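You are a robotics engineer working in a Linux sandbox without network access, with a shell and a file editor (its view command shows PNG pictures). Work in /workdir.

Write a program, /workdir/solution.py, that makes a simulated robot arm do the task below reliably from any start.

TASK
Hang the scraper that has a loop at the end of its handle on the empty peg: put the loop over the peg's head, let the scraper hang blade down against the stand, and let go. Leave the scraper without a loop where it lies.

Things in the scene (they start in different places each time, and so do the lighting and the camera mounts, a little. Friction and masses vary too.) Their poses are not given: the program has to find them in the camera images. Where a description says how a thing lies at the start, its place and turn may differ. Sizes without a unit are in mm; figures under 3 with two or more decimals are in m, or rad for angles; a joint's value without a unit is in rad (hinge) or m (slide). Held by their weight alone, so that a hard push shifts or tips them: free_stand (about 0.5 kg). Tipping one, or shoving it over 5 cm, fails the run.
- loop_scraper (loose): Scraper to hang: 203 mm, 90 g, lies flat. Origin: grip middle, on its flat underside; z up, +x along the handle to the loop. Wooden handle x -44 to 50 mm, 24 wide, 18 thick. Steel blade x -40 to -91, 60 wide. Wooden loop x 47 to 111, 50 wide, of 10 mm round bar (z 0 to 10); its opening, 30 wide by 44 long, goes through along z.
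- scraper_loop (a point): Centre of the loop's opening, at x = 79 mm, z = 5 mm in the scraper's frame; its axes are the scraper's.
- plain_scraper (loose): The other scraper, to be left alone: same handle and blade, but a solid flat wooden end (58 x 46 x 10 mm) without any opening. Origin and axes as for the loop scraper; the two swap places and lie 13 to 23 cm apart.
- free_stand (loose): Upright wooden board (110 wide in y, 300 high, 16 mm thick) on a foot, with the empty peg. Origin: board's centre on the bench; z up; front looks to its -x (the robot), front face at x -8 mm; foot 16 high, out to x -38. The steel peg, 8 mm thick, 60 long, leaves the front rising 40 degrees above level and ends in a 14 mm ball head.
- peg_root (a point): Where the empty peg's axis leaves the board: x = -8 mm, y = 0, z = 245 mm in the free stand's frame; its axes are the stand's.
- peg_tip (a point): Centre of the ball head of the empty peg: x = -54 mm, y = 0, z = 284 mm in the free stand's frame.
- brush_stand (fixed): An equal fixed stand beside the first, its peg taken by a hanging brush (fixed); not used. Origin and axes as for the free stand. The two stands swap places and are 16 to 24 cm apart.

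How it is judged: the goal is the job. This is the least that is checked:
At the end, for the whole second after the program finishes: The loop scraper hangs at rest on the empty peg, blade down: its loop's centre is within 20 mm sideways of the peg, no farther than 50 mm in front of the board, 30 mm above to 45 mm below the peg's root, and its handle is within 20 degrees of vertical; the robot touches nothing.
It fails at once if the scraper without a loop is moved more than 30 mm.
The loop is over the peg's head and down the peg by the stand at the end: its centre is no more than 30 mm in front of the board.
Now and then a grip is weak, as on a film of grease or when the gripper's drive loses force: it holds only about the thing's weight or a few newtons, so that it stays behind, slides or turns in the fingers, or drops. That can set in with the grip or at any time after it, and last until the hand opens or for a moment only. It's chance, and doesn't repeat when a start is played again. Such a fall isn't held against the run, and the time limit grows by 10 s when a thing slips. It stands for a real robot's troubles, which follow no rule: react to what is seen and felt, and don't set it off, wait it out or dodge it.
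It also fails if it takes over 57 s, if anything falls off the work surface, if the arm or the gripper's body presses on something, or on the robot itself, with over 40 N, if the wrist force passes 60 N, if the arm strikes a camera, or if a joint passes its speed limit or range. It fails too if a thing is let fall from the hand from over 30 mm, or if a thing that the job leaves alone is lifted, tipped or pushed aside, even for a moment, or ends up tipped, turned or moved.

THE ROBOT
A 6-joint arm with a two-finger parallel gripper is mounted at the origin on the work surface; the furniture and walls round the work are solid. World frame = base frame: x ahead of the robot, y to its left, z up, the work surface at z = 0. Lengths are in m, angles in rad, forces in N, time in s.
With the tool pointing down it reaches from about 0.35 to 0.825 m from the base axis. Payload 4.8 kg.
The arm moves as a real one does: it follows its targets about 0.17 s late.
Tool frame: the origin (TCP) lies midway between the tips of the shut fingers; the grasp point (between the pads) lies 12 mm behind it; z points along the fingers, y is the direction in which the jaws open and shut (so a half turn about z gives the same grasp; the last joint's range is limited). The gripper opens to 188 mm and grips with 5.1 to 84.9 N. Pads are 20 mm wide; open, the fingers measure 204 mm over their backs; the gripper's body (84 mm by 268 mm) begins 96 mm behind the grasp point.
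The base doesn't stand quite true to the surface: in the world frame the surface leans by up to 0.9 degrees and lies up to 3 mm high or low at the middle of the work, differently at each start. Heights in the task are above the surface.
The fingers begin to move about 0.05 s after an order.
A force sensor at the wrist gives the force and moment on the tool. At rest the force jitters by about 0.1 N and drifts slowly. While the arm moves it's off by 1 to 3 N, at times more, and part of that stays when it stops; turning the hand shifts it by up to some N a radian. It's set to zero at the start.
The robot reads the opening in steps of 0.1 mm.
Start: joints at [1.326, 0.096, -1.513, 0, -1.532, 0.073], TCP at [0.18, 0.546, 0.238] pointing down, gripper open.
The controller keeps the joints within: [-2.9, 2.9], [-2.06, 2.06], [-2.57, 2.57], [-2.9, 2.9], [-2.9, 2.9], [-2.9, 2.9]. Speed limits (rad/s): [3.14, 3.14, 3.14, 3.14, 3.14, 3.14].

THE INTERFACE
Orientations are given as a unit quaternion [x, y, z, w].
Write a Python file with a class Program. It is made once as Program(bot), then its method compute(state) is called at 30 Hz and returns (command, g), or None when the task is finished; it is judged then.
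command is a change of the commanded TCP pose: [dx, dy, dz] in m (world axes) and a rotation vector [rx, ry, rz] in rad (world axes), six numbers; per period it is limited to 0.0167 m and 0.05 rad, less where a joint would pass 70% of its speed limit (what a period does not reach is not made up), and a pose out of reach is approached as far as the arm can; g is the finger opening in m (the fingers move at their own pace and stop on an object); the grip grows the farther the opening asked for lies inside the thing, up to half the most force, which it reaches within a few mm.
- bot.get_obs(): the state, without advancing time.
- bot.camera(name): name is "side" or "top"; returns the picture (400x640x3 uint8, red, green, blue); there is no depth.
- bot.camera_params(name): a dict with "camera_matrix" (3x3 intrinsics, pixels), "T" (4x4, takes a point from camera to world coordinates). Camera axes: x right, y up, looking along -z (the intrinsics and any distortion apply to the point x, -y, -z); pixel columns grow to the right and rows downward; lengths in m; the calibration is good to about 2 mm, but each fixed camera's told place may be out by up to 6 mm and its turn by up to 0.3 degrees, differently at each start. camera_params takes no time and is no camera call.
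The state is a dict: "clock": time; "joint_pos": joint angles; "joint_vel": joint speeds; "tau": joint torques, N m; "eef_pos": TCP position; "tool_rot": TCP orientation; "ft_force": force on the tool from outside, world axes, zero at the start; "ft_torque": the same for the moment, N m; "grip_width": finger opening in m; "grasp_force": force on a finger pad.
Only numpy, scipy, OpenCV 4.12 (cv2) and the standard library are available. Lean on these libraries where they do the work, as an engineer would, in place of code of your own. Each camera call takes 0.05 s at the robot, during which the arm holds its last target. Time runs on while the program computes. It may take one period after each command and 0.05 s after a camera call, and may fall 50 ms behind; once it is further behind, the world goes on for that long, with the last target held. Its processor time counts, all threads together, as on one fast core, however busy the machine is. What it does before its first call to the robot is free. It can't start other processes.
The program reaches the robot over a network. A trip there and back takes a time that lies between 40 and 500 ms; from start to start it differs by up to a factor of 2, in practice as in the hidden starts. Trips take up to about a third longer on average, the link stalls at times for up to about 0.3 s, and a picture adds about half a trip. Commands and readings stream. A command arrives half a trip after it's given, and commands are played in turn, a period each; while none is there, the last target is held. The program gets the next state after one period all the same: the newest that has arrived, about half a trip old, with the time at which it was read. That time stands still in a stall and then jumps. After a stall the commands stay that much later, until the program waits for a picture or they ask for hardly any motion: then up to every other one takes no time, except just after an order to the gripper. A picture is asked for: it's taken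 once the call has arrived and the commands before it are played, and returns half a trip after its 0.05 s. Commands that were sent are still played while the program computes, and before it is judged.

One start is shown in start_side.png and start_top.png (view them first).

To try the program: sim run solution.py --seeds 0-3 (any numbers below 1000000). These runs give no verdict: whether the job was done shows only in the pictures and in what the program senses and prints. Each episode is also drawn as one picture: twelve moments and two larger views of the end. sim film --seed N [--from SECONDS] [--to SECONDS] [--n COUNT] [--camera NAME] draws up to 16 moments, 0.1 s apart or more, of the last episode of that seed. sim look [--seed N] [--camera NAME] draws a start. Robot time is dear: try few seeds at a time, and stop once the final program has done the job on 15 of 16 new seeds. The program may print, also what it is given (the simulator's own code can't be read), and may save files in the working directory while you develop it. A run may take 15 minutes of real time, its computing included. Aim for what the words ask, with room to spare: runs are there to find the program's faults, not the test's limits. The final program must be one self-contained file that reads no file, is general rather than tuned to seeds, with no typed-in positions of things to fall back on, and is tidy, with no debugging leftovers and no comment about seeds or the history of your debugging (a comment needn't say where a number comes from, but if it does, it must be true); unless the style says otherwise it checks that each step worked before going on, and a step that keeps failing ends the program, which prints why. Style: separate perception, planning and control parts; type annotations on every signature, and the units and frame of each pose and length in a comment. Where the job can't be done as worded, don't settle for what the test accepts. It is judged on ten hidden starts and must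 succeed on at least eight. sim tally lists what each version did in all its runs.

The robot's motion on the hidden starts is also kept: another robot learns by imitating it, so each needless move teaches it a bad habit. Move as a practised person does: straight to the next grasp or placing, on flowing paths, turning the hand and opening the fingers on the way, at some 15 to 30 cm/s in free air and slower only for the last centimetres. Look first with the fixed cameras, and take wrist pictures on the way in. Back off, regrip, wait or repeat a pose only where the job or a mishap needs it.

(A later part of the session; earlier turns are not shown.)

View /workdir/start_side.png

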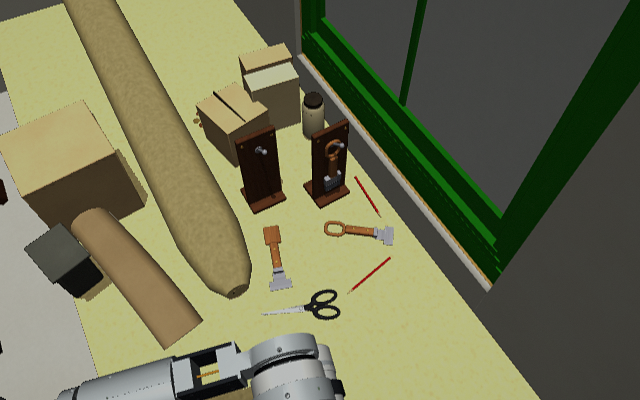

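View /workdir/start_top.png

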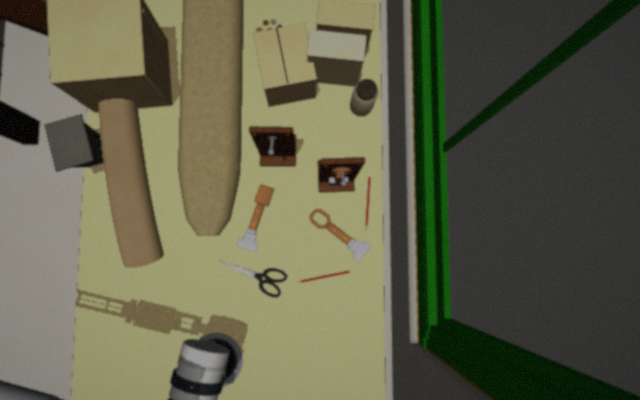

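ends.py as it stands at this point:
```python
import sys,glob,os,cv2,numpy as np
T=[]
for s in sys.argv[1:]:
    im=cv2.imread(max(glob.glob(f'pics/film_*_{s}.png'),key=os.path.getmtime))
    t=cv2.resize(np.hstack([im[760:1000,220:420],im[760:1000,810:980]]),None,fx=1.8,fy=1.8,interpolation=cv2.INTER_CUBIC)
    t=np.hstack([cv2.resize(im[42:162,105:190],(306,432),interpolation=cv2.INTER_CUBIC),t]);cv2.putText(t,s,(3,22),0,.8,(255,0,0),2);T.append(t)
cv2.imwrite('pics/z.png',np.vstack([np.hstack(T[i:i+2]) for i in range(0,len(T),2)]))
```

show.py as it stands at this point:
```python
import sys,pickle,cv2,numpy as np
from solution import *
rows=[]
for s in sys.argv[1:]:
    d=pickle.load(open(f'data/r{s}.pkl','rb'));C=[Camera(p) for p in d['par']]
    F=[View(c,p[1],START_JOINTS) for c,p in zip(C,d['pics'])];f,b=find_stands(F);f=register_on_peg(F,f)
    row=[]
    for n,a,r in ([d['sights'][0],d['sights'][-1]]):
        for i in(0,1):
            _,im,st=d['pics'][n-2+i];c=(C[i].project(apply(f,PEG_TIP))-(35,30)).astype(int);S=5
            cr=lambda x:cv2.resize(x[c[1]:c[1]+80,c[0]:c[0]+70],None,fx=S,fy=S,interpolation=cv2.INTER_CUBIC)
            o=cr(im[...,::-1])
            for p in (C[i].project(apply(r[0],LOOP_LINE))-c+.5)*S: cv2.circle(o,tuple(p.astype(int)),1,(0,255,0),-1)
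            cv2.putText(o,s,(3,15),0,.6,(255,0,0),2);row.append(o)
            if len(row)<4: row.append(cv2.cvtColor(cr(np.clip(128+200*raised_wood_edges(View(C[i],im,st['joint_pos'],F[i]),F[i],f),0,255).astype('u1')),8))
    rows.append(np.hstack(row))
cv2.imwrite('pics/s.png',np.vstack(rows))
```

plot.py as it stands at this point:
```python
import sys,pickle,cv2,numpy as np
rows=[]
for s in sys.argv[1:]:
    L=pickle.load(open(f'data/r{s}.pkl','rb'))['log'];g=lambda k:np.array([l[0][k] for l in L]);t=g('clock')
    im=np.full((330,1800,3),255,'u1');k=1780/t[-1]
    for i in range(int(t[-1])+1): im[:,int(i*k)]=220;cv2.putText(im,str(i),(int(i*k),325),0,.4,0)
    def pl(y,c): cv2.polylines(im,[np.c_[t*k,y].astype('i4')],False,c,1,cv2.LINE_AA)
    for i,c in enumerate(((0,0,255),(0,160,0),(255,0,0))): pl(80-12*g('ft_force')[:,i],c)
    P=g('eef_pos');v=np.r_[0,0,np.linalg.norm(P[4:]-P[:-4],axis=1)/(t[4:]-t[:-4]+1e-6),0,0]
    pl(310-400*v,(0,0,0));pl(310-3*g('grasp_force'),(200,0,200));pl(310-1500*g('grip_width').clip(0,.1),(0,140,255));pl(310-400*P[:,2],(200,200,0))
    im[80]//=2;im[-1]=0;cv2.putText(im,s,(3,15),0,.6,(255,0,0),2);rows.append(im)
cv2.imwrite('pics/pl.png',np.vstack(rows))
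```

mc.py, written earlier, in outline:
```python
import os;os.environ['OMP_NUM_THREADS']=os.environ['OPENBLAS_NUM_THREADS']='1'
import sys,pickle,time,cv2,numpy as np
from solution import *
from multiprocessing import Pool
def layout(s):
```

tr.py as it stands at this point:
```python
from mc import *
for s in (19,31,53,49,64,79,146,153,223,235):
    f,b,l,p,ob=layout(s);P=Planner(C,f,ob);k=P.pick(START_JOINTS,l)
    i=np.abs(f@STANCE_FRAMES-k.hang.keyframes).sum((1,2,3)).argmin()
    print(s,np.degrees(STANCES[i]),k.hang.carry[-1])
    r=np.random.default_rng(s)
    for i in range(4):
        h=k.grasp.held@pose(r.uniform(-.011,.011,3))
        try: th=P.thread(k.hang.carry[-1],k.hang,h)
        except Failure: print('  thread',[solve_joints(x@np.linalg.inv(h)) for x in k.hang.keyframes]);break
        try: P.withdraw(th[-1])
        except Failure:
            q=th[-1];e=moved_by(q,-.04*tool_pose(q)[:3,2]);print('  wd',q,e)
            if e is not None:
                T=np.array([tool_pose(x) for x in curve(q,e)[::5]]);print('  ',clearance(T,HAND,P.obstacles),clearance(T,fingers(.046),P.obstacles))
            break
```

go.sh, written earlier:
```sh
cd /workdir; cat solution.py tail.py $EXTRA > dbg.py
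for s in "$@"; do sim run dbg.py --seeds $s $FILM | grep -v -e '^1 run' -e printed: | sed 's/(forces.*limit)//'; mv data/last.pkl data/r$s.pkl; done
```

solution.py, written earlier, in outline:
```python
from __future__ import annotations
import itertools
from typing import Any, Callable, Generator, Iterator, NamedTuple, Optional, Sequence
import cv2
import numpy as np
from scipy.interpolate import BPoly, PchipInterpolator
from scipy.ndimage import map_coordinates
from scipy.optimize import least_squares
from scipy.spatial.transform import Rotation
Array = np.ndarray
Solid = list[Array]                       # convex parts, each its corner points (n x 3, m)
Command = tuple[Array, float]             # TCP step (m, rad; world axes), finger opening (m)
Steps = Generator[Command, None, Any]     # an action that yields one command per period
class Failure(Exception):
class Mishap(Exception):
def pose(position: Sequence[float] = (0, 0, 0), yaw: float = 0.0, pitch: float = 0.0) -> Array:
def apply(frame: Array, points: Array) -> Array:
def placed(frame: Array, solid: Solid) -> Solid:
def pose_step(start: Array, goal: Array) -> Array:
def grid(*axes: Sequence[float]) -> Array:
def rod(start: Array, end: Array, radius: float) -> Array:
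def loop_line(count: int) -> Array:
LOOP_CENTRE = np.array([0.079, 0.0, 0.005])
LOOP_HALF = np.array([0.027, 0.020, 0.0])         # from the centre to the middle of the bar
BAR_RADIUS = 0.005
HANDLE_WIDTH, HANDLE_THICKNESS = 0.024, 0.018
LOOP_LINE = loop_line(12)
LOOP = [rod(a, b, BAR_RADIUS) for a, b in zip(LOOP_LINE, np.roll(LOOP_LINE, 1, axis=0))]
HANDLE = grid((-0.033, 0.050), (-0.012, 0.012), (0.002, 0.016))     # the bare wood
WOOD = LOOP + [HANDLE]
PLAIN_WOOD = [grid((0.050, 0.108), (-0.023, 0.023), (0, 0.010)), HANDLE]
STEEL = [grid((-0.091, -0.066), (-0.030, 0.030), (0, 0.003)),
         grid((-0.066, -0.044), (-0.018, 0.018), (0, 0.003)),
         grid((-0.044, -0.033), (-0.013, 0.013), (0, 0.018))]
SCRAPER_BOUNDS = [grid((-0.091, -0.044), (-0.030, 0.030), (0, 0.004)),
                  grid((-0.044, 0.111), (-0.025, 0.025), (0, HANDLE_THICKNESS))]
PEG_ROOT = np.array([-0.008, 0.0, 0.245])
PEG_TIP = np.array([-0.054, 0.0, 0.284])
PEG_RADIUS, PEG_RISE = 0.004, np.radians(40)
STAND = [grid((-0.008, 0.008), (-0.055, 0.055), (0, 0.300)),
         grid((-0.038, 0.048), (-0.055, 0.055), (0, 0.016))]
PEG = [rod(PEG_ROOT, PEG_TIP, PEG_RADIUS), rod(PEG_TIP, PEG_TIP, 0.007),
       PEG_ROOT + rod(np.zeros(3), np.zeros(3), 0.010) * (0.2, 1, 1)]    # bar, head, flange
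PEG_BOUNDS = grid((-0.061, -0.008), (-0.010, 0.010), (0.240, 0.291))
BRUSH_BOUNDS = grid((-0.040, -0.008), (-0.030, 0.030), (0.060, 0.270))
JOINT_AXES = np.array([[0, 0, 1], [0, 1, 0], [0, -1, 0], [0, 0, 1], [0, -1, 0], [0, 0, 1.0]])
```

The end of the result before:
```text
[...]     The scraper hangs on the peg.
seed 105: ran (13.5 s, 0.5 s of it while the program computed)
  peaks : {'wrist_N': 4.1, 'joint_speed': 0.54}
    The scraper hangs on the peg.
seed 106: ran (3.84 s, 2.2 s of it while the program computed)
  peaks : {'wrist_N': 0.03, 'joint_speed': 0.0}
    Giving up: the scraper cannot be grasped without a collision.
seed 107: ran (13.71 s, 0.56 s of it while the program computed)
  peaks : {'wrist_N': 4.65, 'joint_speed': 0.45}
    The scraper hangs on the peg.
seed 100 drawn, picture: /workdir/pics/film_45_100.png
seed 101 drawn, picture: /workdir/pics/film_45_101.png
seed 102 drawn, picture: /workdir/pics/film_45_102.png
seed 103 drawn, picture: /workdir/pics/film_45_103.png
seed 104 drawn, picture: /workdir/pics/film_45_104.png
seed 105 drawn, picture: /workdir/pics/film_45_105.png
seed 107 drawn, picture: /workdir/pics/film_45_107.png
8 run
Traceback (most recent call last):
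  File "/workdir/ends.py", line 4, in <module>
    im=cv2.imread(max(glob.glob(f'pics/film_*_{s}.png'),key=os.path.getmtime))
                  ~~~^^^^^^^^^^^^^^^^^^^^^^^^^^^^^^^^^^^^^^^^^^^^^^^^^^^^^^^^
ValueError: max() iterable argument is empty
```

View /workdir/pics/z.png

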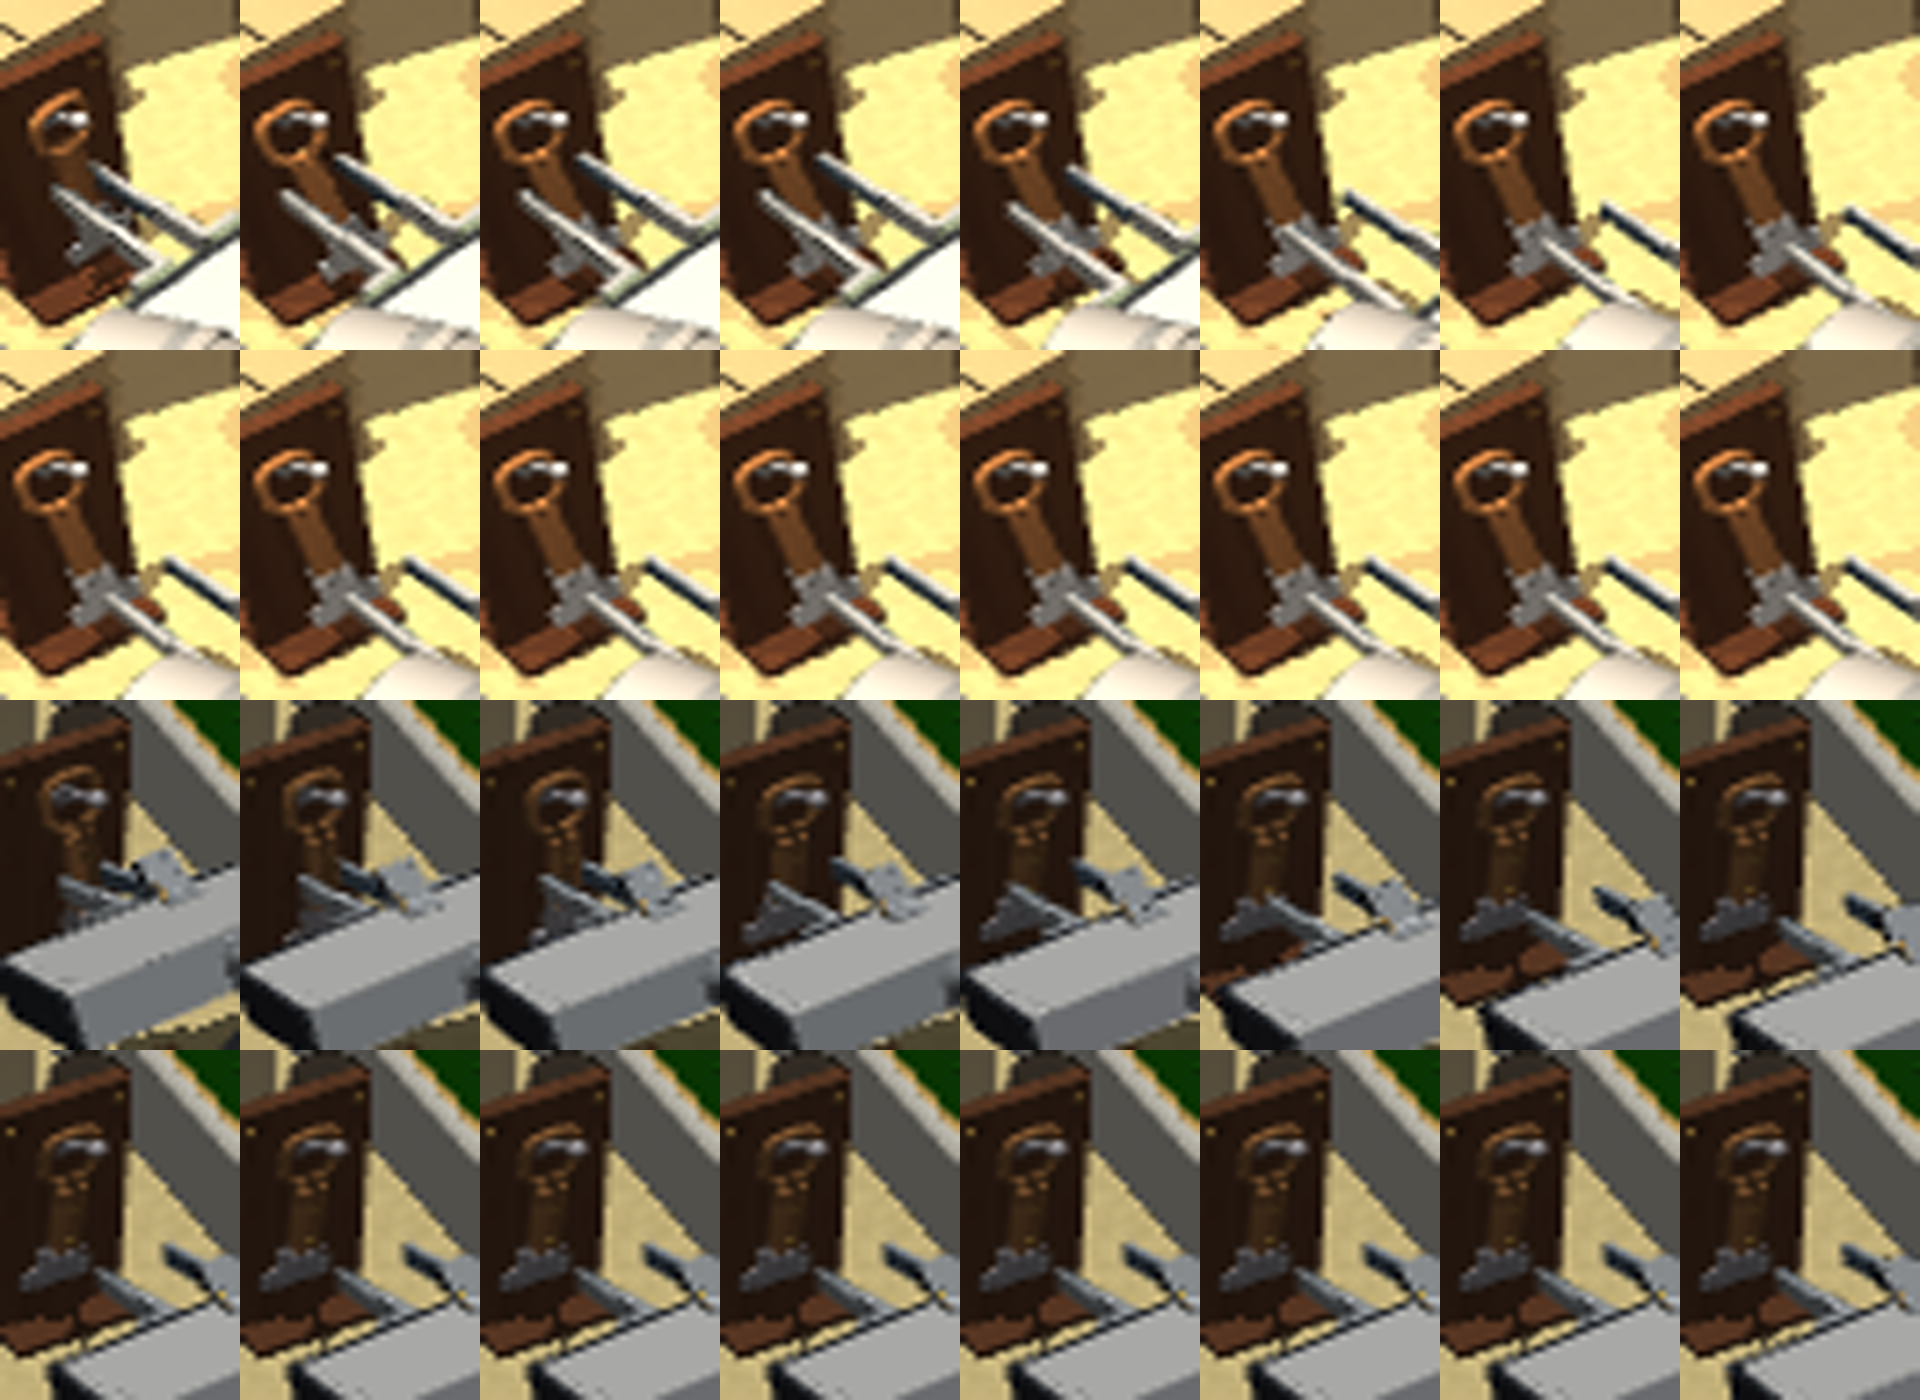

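```bash
cd /workdir; python3 ends.py 100 101 102 103 104 105 107 107; bash go.sh 102 106; python3 show.py 102; python3 - <<'E'
import pickle,cv2,numpy as np
from solution import *
d=pickle.load(open('data/r106.pkl','rb'));C=[Camera(p) for p in d['par']]
F=[View(c,p[1],START_JOINTS) for c,p in zip(C,d['pics'])];f,b=find_stands(F);f=register_on_peg(F,f)
l,p=find_scrapers(F,placed(f,STAND)+placed(b,STAND))
for T in(f,b,l,p): print(T[:2,3],np.degrees(np.arctan2(T[1,0],T[0,0])))
a=np.hstack([cv2.resize(p[1][100:300,190:440,::-1],(1050,840),interpolation=cv2.INTER_CUBIC) for p in d['pics']])
cv2.imwrite('pics/s.png',np.vstack([cv2.imread('pics/s.png'),a]))
E
```

View /workdir/pics/z.png

View /workdir/pics/s.png

```text
seed 102: ran (16.23 s, 0.61 s of it while the program computed)
  peaks : {'wrist_N': 5.02, 'joint_speed': 0.47}
    stand [ 662.  -186.9] scr [ 378.2 -249.3] -10 tilt 20 open 58 x -3 [ 0.  0. 20.] cost 0.9 0.6
    t7.8 sight [-2. -2. -6.] turn -0 score 0.52 False w 23.5 f 42 err [-0.2 -0.2 -0.2]
    t11.4 sight [-1.5  4.  -2.5] turn 0 score 0.29 False w 46.0 f 0 err [ 0.2  1.3 -0.5]
    t14.6 sight [-18. -11. -17.] turn 0 score 0.31 False w 46.0 f 0 err [-0.2 -0.  -0.4]
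    The scraper hangs on the peg.
seed 102 drawn, picture: /workdir/pics/film_46_102.png
seed 106: ran (3.98 s, 2.34 s of it while the program computed)
  peaks : {'wrist_N': 0.03, 'joint_speed': 0.0}
    no direct pick [ 473.1 -242.7]
    Giving up: the scraper cannot be grasped without a collision.
[ 0.53775893 -0.35106559] 2.0
[ 0.65666262 -0.22188326] -11.999999999999996
[ 0.47308636 -0.24269219] 46.99999999999999
[ 0.39466592 -0.13892065] 14.999999999999998
```

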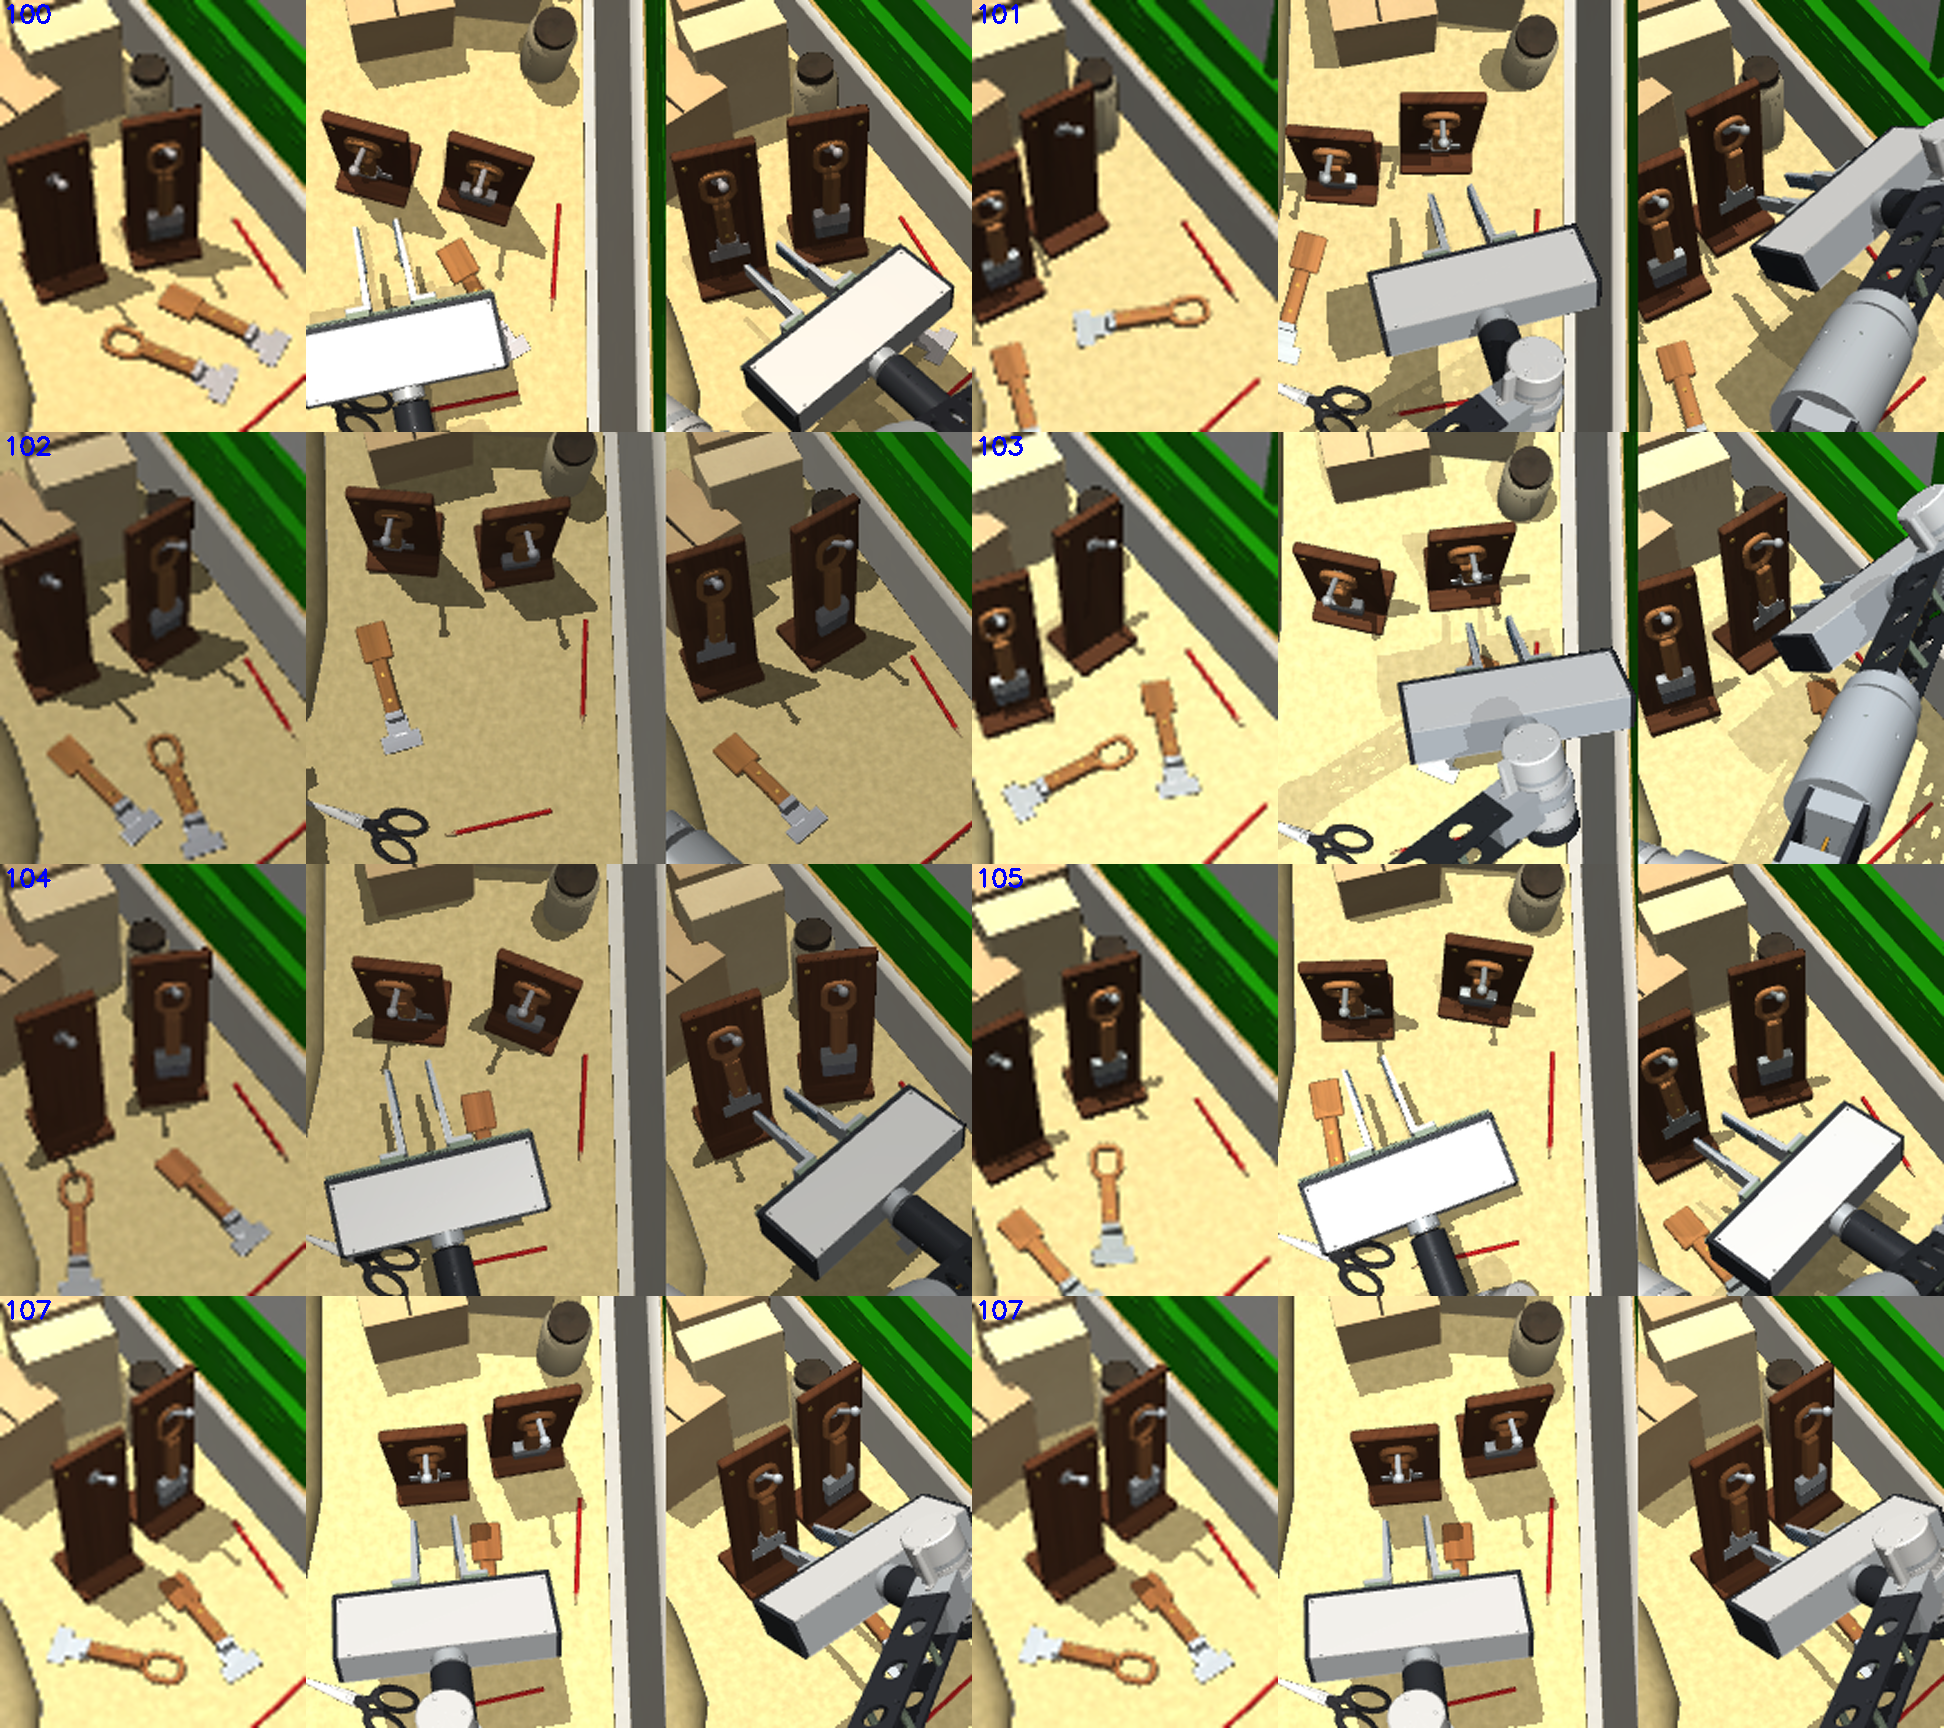

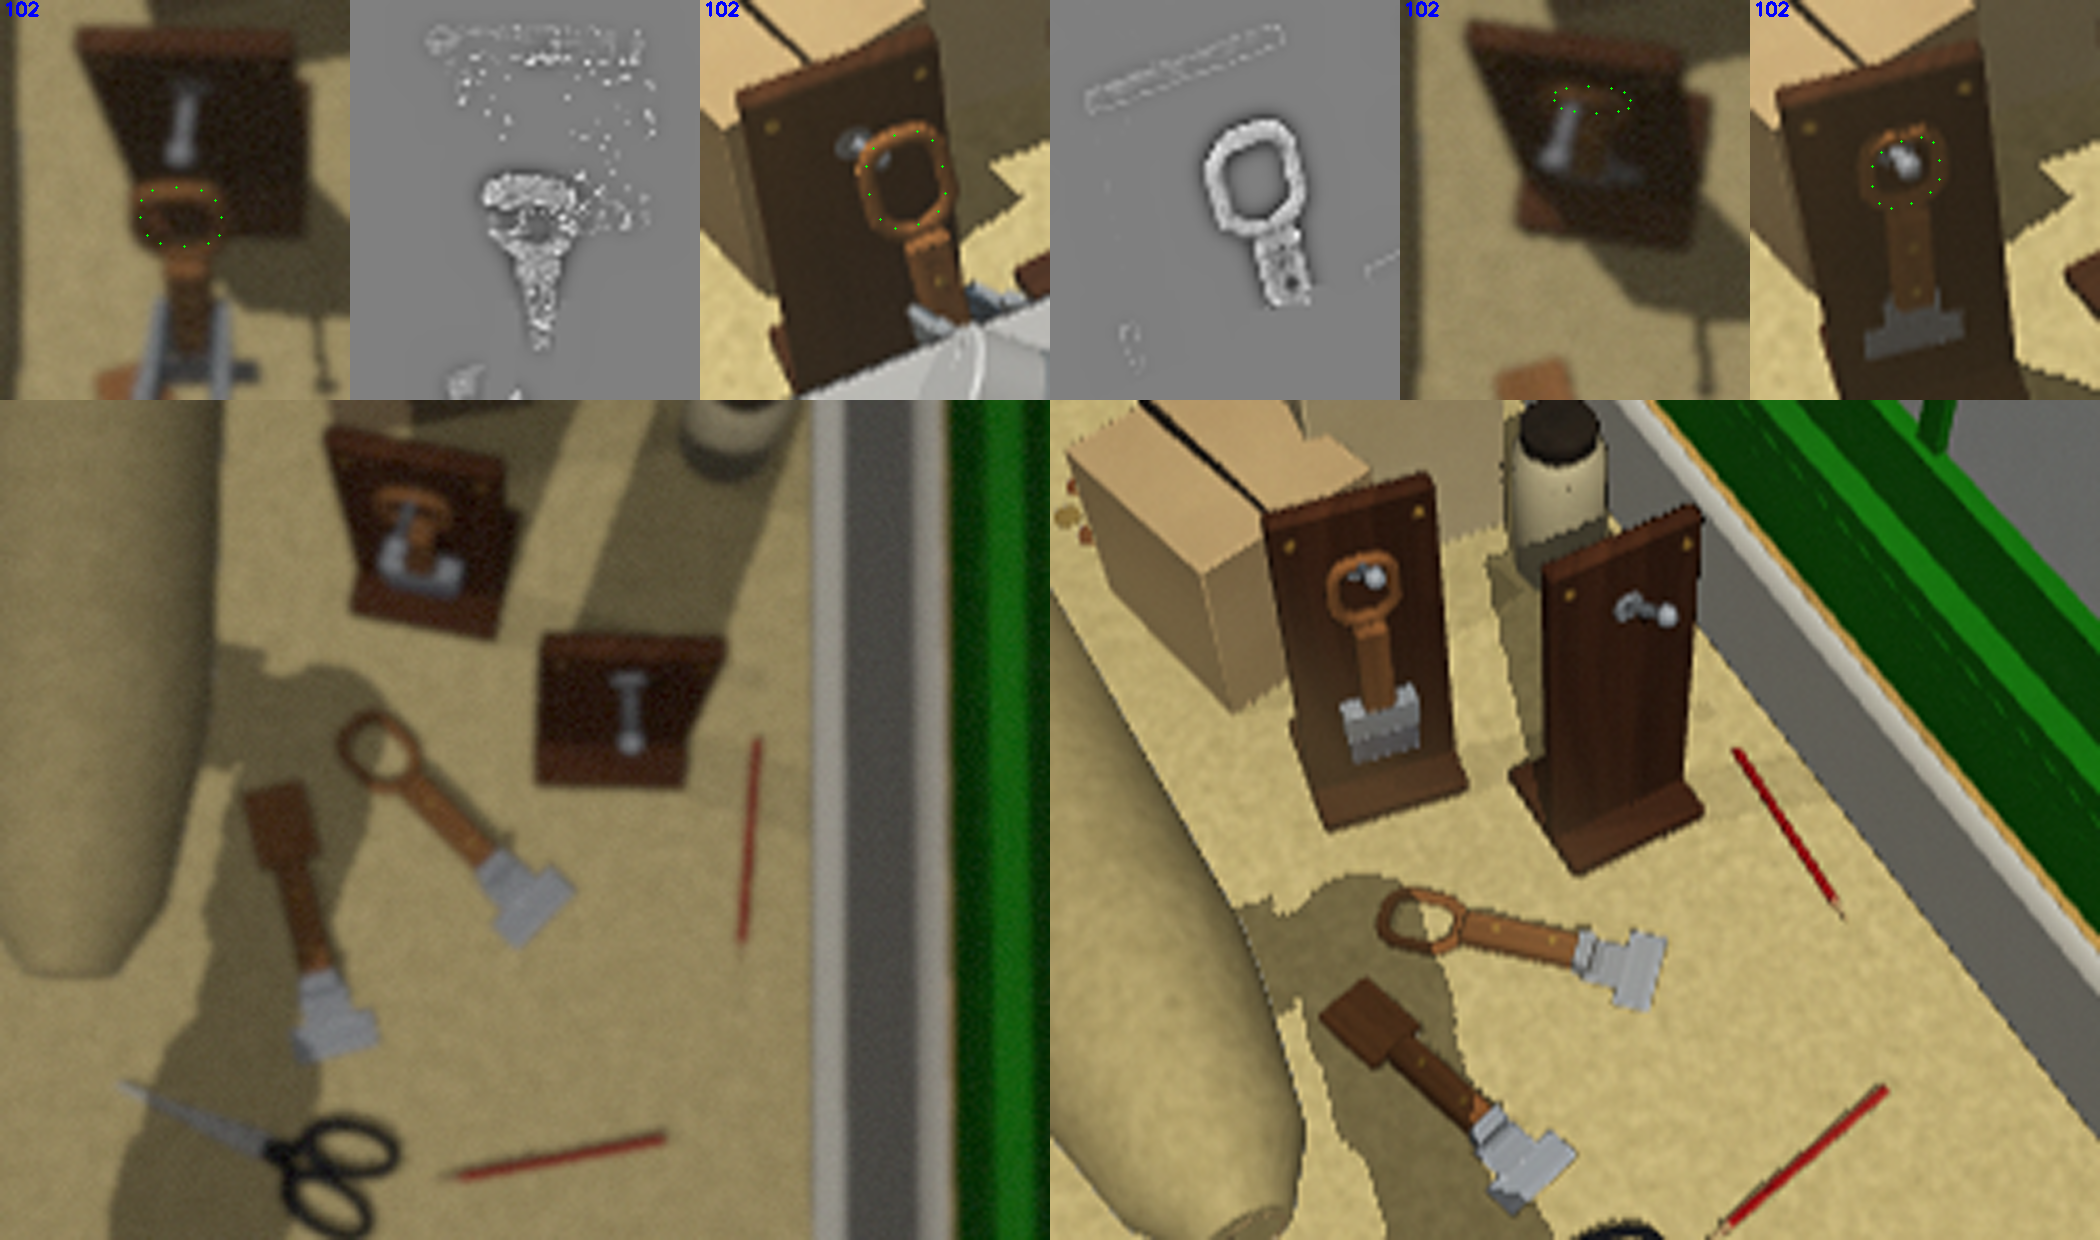

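```bash
cd /workdir; python3 plot.py 102; cat > tr.py <<'E'
from mc import *
d=pickle.load(open('data/r102.pkl','rb'))
a=np.hstack([cv2.resize(p[1][100:190,255:345,::-1],(450,450),interpolation=cv2.INTER_CUBIC) for p in d['pics'][0:8:2]])
cv2.imwrite('pics/pl.png',np.vstack([cv2.imread('pics/pl.png'),a]))
C=[Camera(p) for p in d['par']];F=[View(c,p[1],START_JOINTS) for c,p in zip(C,d['pics'])];f,b=find_stands(F);f=register_on_peg(F,f)
print([c.shift for c in C],f)
for st,q,o in d['log'][240::5]:
    T=tool_pose(st['joint_pos'])[None];ob=placed(f,STAND+[PEG_BOUNDS]);print('%.1f'%st['clock'],clearance(T,HAND,ob),clearance(T,fingers(st['grip_width']),ob),end=';')
r=np.radians
f,b,l,p=pose((.538,-.351,0),r(2)),pose((.657,-.222,0),r(-12)),pose((.473,-.243,0),r(47)),pose((.395,-.139,0),r(15))
ob=placed(f,STAND+[PEG_BOUNDS])+placed(b,STAND+[PEG_BOUNDS,BRUSH_BOUNDS])+placed(p,PLAIN_WOOD+STEEL)
P=Planner(C,f,ob);G=list(P._grasps(l,range(-10,51,10)));print('\n',len(G))
for g in G[:14]:
    q=solve_joints(g.tool);T=np.linalg.inv(g.held)
    print('%.1f'%g.cost,round(g.opening*1000),round(np.degrees(np.arcsin(-T[0,2]))),round(T[0,3]*1000),q,P._reach(START_JOINTS,q,g.opening) is not None,P.hang(q,g.held) is not None)
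    for height,draw in((.28,0),(.28,.12),(.28,.2),(.45,.05)):
        path=curve(START_JOINTS,*[moved_by(q,(-o*draw,le*draw,u*height)) for o,le,u in ((1,0,1),(1,.3,.5),(0,0,.2))],q)
        if path is None: print('   none',end='');continue
        Ts=np.array([tool_pose(x) for x in path]);X=np.array([clearance(Ts,HAND,[o]) for o in P.obstacles]);print('   ',np.array(np.unravel_index(X.argmin(),X.shape)),'%.3f'%X.min(),end='')
    print()
E
python3 tr.py
```

View /workdir/pics/pl.png

```text
[array([-2.251, -1.182]), array([2.588, 0.187])] [[ 0.999  0.035  0.     0.662]
 [-0.035  0.999  0.    -0.187]
 [ 0.     0.     1.     0.   ]
 [ 0.     0.     0.     1.   ]]
9.1 [0.078] [0.034];9.2 [0.072] [0.037];9.4 [0.065] [0.039];9.5 [0.06] [0.031];9.7 [0.058] [0.025];9.9 [0.054] [0.023];10.0 [0.054] [0.023];10.2 [0.055] [0.024];10.4 [0.056] [0.025];10.5 [0.069] [0.035];10.7 [0.096] [0.051];10.9 [0.114] [0.03];11.1 [0.122] [0.036];11.7 [0.123] [0.037];11.7 [0.123] [0.037];12.1 [0.123] [0.038];12.2 [0.128] [0.041];12.4 [0.135] [0.046];12.6 [0.121] [0.046];12.7 [0.095] [0.045];12.9 [0.07] [0.072];13.1 [0.051] [0.11];13.2 [0.039] [0.125];13.4 [0.086] [0.143];13.6 [0.096] [0.164];13.7 [0.153] [0.193];13.9 [0.163] [0.217];14.1 [0.167] [0.231];14.2 [0.169] [0.234];
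 24
6.5 102 0 -18 [-0.428  0.135 -1.926 -0.    -1.081 -0.463] False False
    [ 9 20] -0.000    [11 33] -0.000    [11 35] -0.000    [11 25] -0.000
6.7 102 0 0 [-0.396  0.146 -1.913 -0.    -1.082 -0.431] False False
    [ 9 21] -0.000    [11 29] -0.000    [11 33] -0.000    [11 25] -0.000
6.7 102 0 0 [-0.396  0.146 -1.913 -0.    -1.082  2.711] False False
    [ 9 21] -0.000    [11 24] -0.000    [11 33] -0.000    [11 25] -0.000
6.9 102 -10 2 [-0.451  0.018 -2.048  0.102 -0.923  2.6  ] False False
    [ 9 20] -0.027    [11 36] 0.009    [11 37] 0.011    [11 27] -0.020
6.9 102 -10 2 [-0.451  0.018 -2.048  0.102 -0.923 -0.541] False False
    [11 26] -0.024    [11 36] 0.009    [11 37] 0.011    [11 26] -0.017
7.1 102 0 -18 [-0.428  0.135 -1.926 -0.    -1.081  2.679] False False
    [ 9 21] -0.000    [11 32] -0.000    [11 35] -0.000    [11 25] -0.000
7.1 102 -10 -16 [-0.488  0.009 -2.057  0.109 -0.927 -0.581] True False
    [11 23] -0.025    [11 38] 0.020    [11 38] 0.021    [11 26] -0.004
7.2 102 -10 -16 [-0.488  0.009 -2.057  0.109 -0.927  2.56 ] True False
    [11 24] -0.030    [11 21] 0.012    [11 38] 0.021    [11 26] -0.010
7.7 79 -10 -16 [-0.515  0.037 -2.023  0.154 -0.966  2.25 ] False False
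    [11 26] -0.042    [11 24] -0.006    [11 35] 0.000    [11 28] -0.033
7.7 79 -10 -16 [-0.515  0.037 -2.023  0.154 -0.966 -0.892] False False
    [11 26] -0.041    [11 34] -0.004    [11 35] 0.001    [11 27] -0.032
7.9 142 0 0 [-0.429  0.17  -1.886 -0.    -1.085 -0.464] False False
    [ 9 20] -0.000    [11 29] -0.000    [11 33] -0.000    [11 25] -0.000
8.0 102 -10 27 [-0.402  0.033 -2.034  0.093 -0.918  2.655] False False
    [ 9 22] -0.026    [11 33] -0.004    [11 35] -0.001    [11 33] -0.017
8.0 102 -10 27 [-0.402  0.033 -2.034  0.093 -0.918 -0.487] False False
    [11 30] -0.015    [11 33] -0.002    [11 35] -0.000    [11 32] -0.016
8.1 119 -10 -16 [-0.486 -0.003 -2.064  0.15  -0.961  2.281] False False
    [ 9 21] -0.027    [11 34] -0.004    [11 35] 0.000    [11 30] -0.026
```

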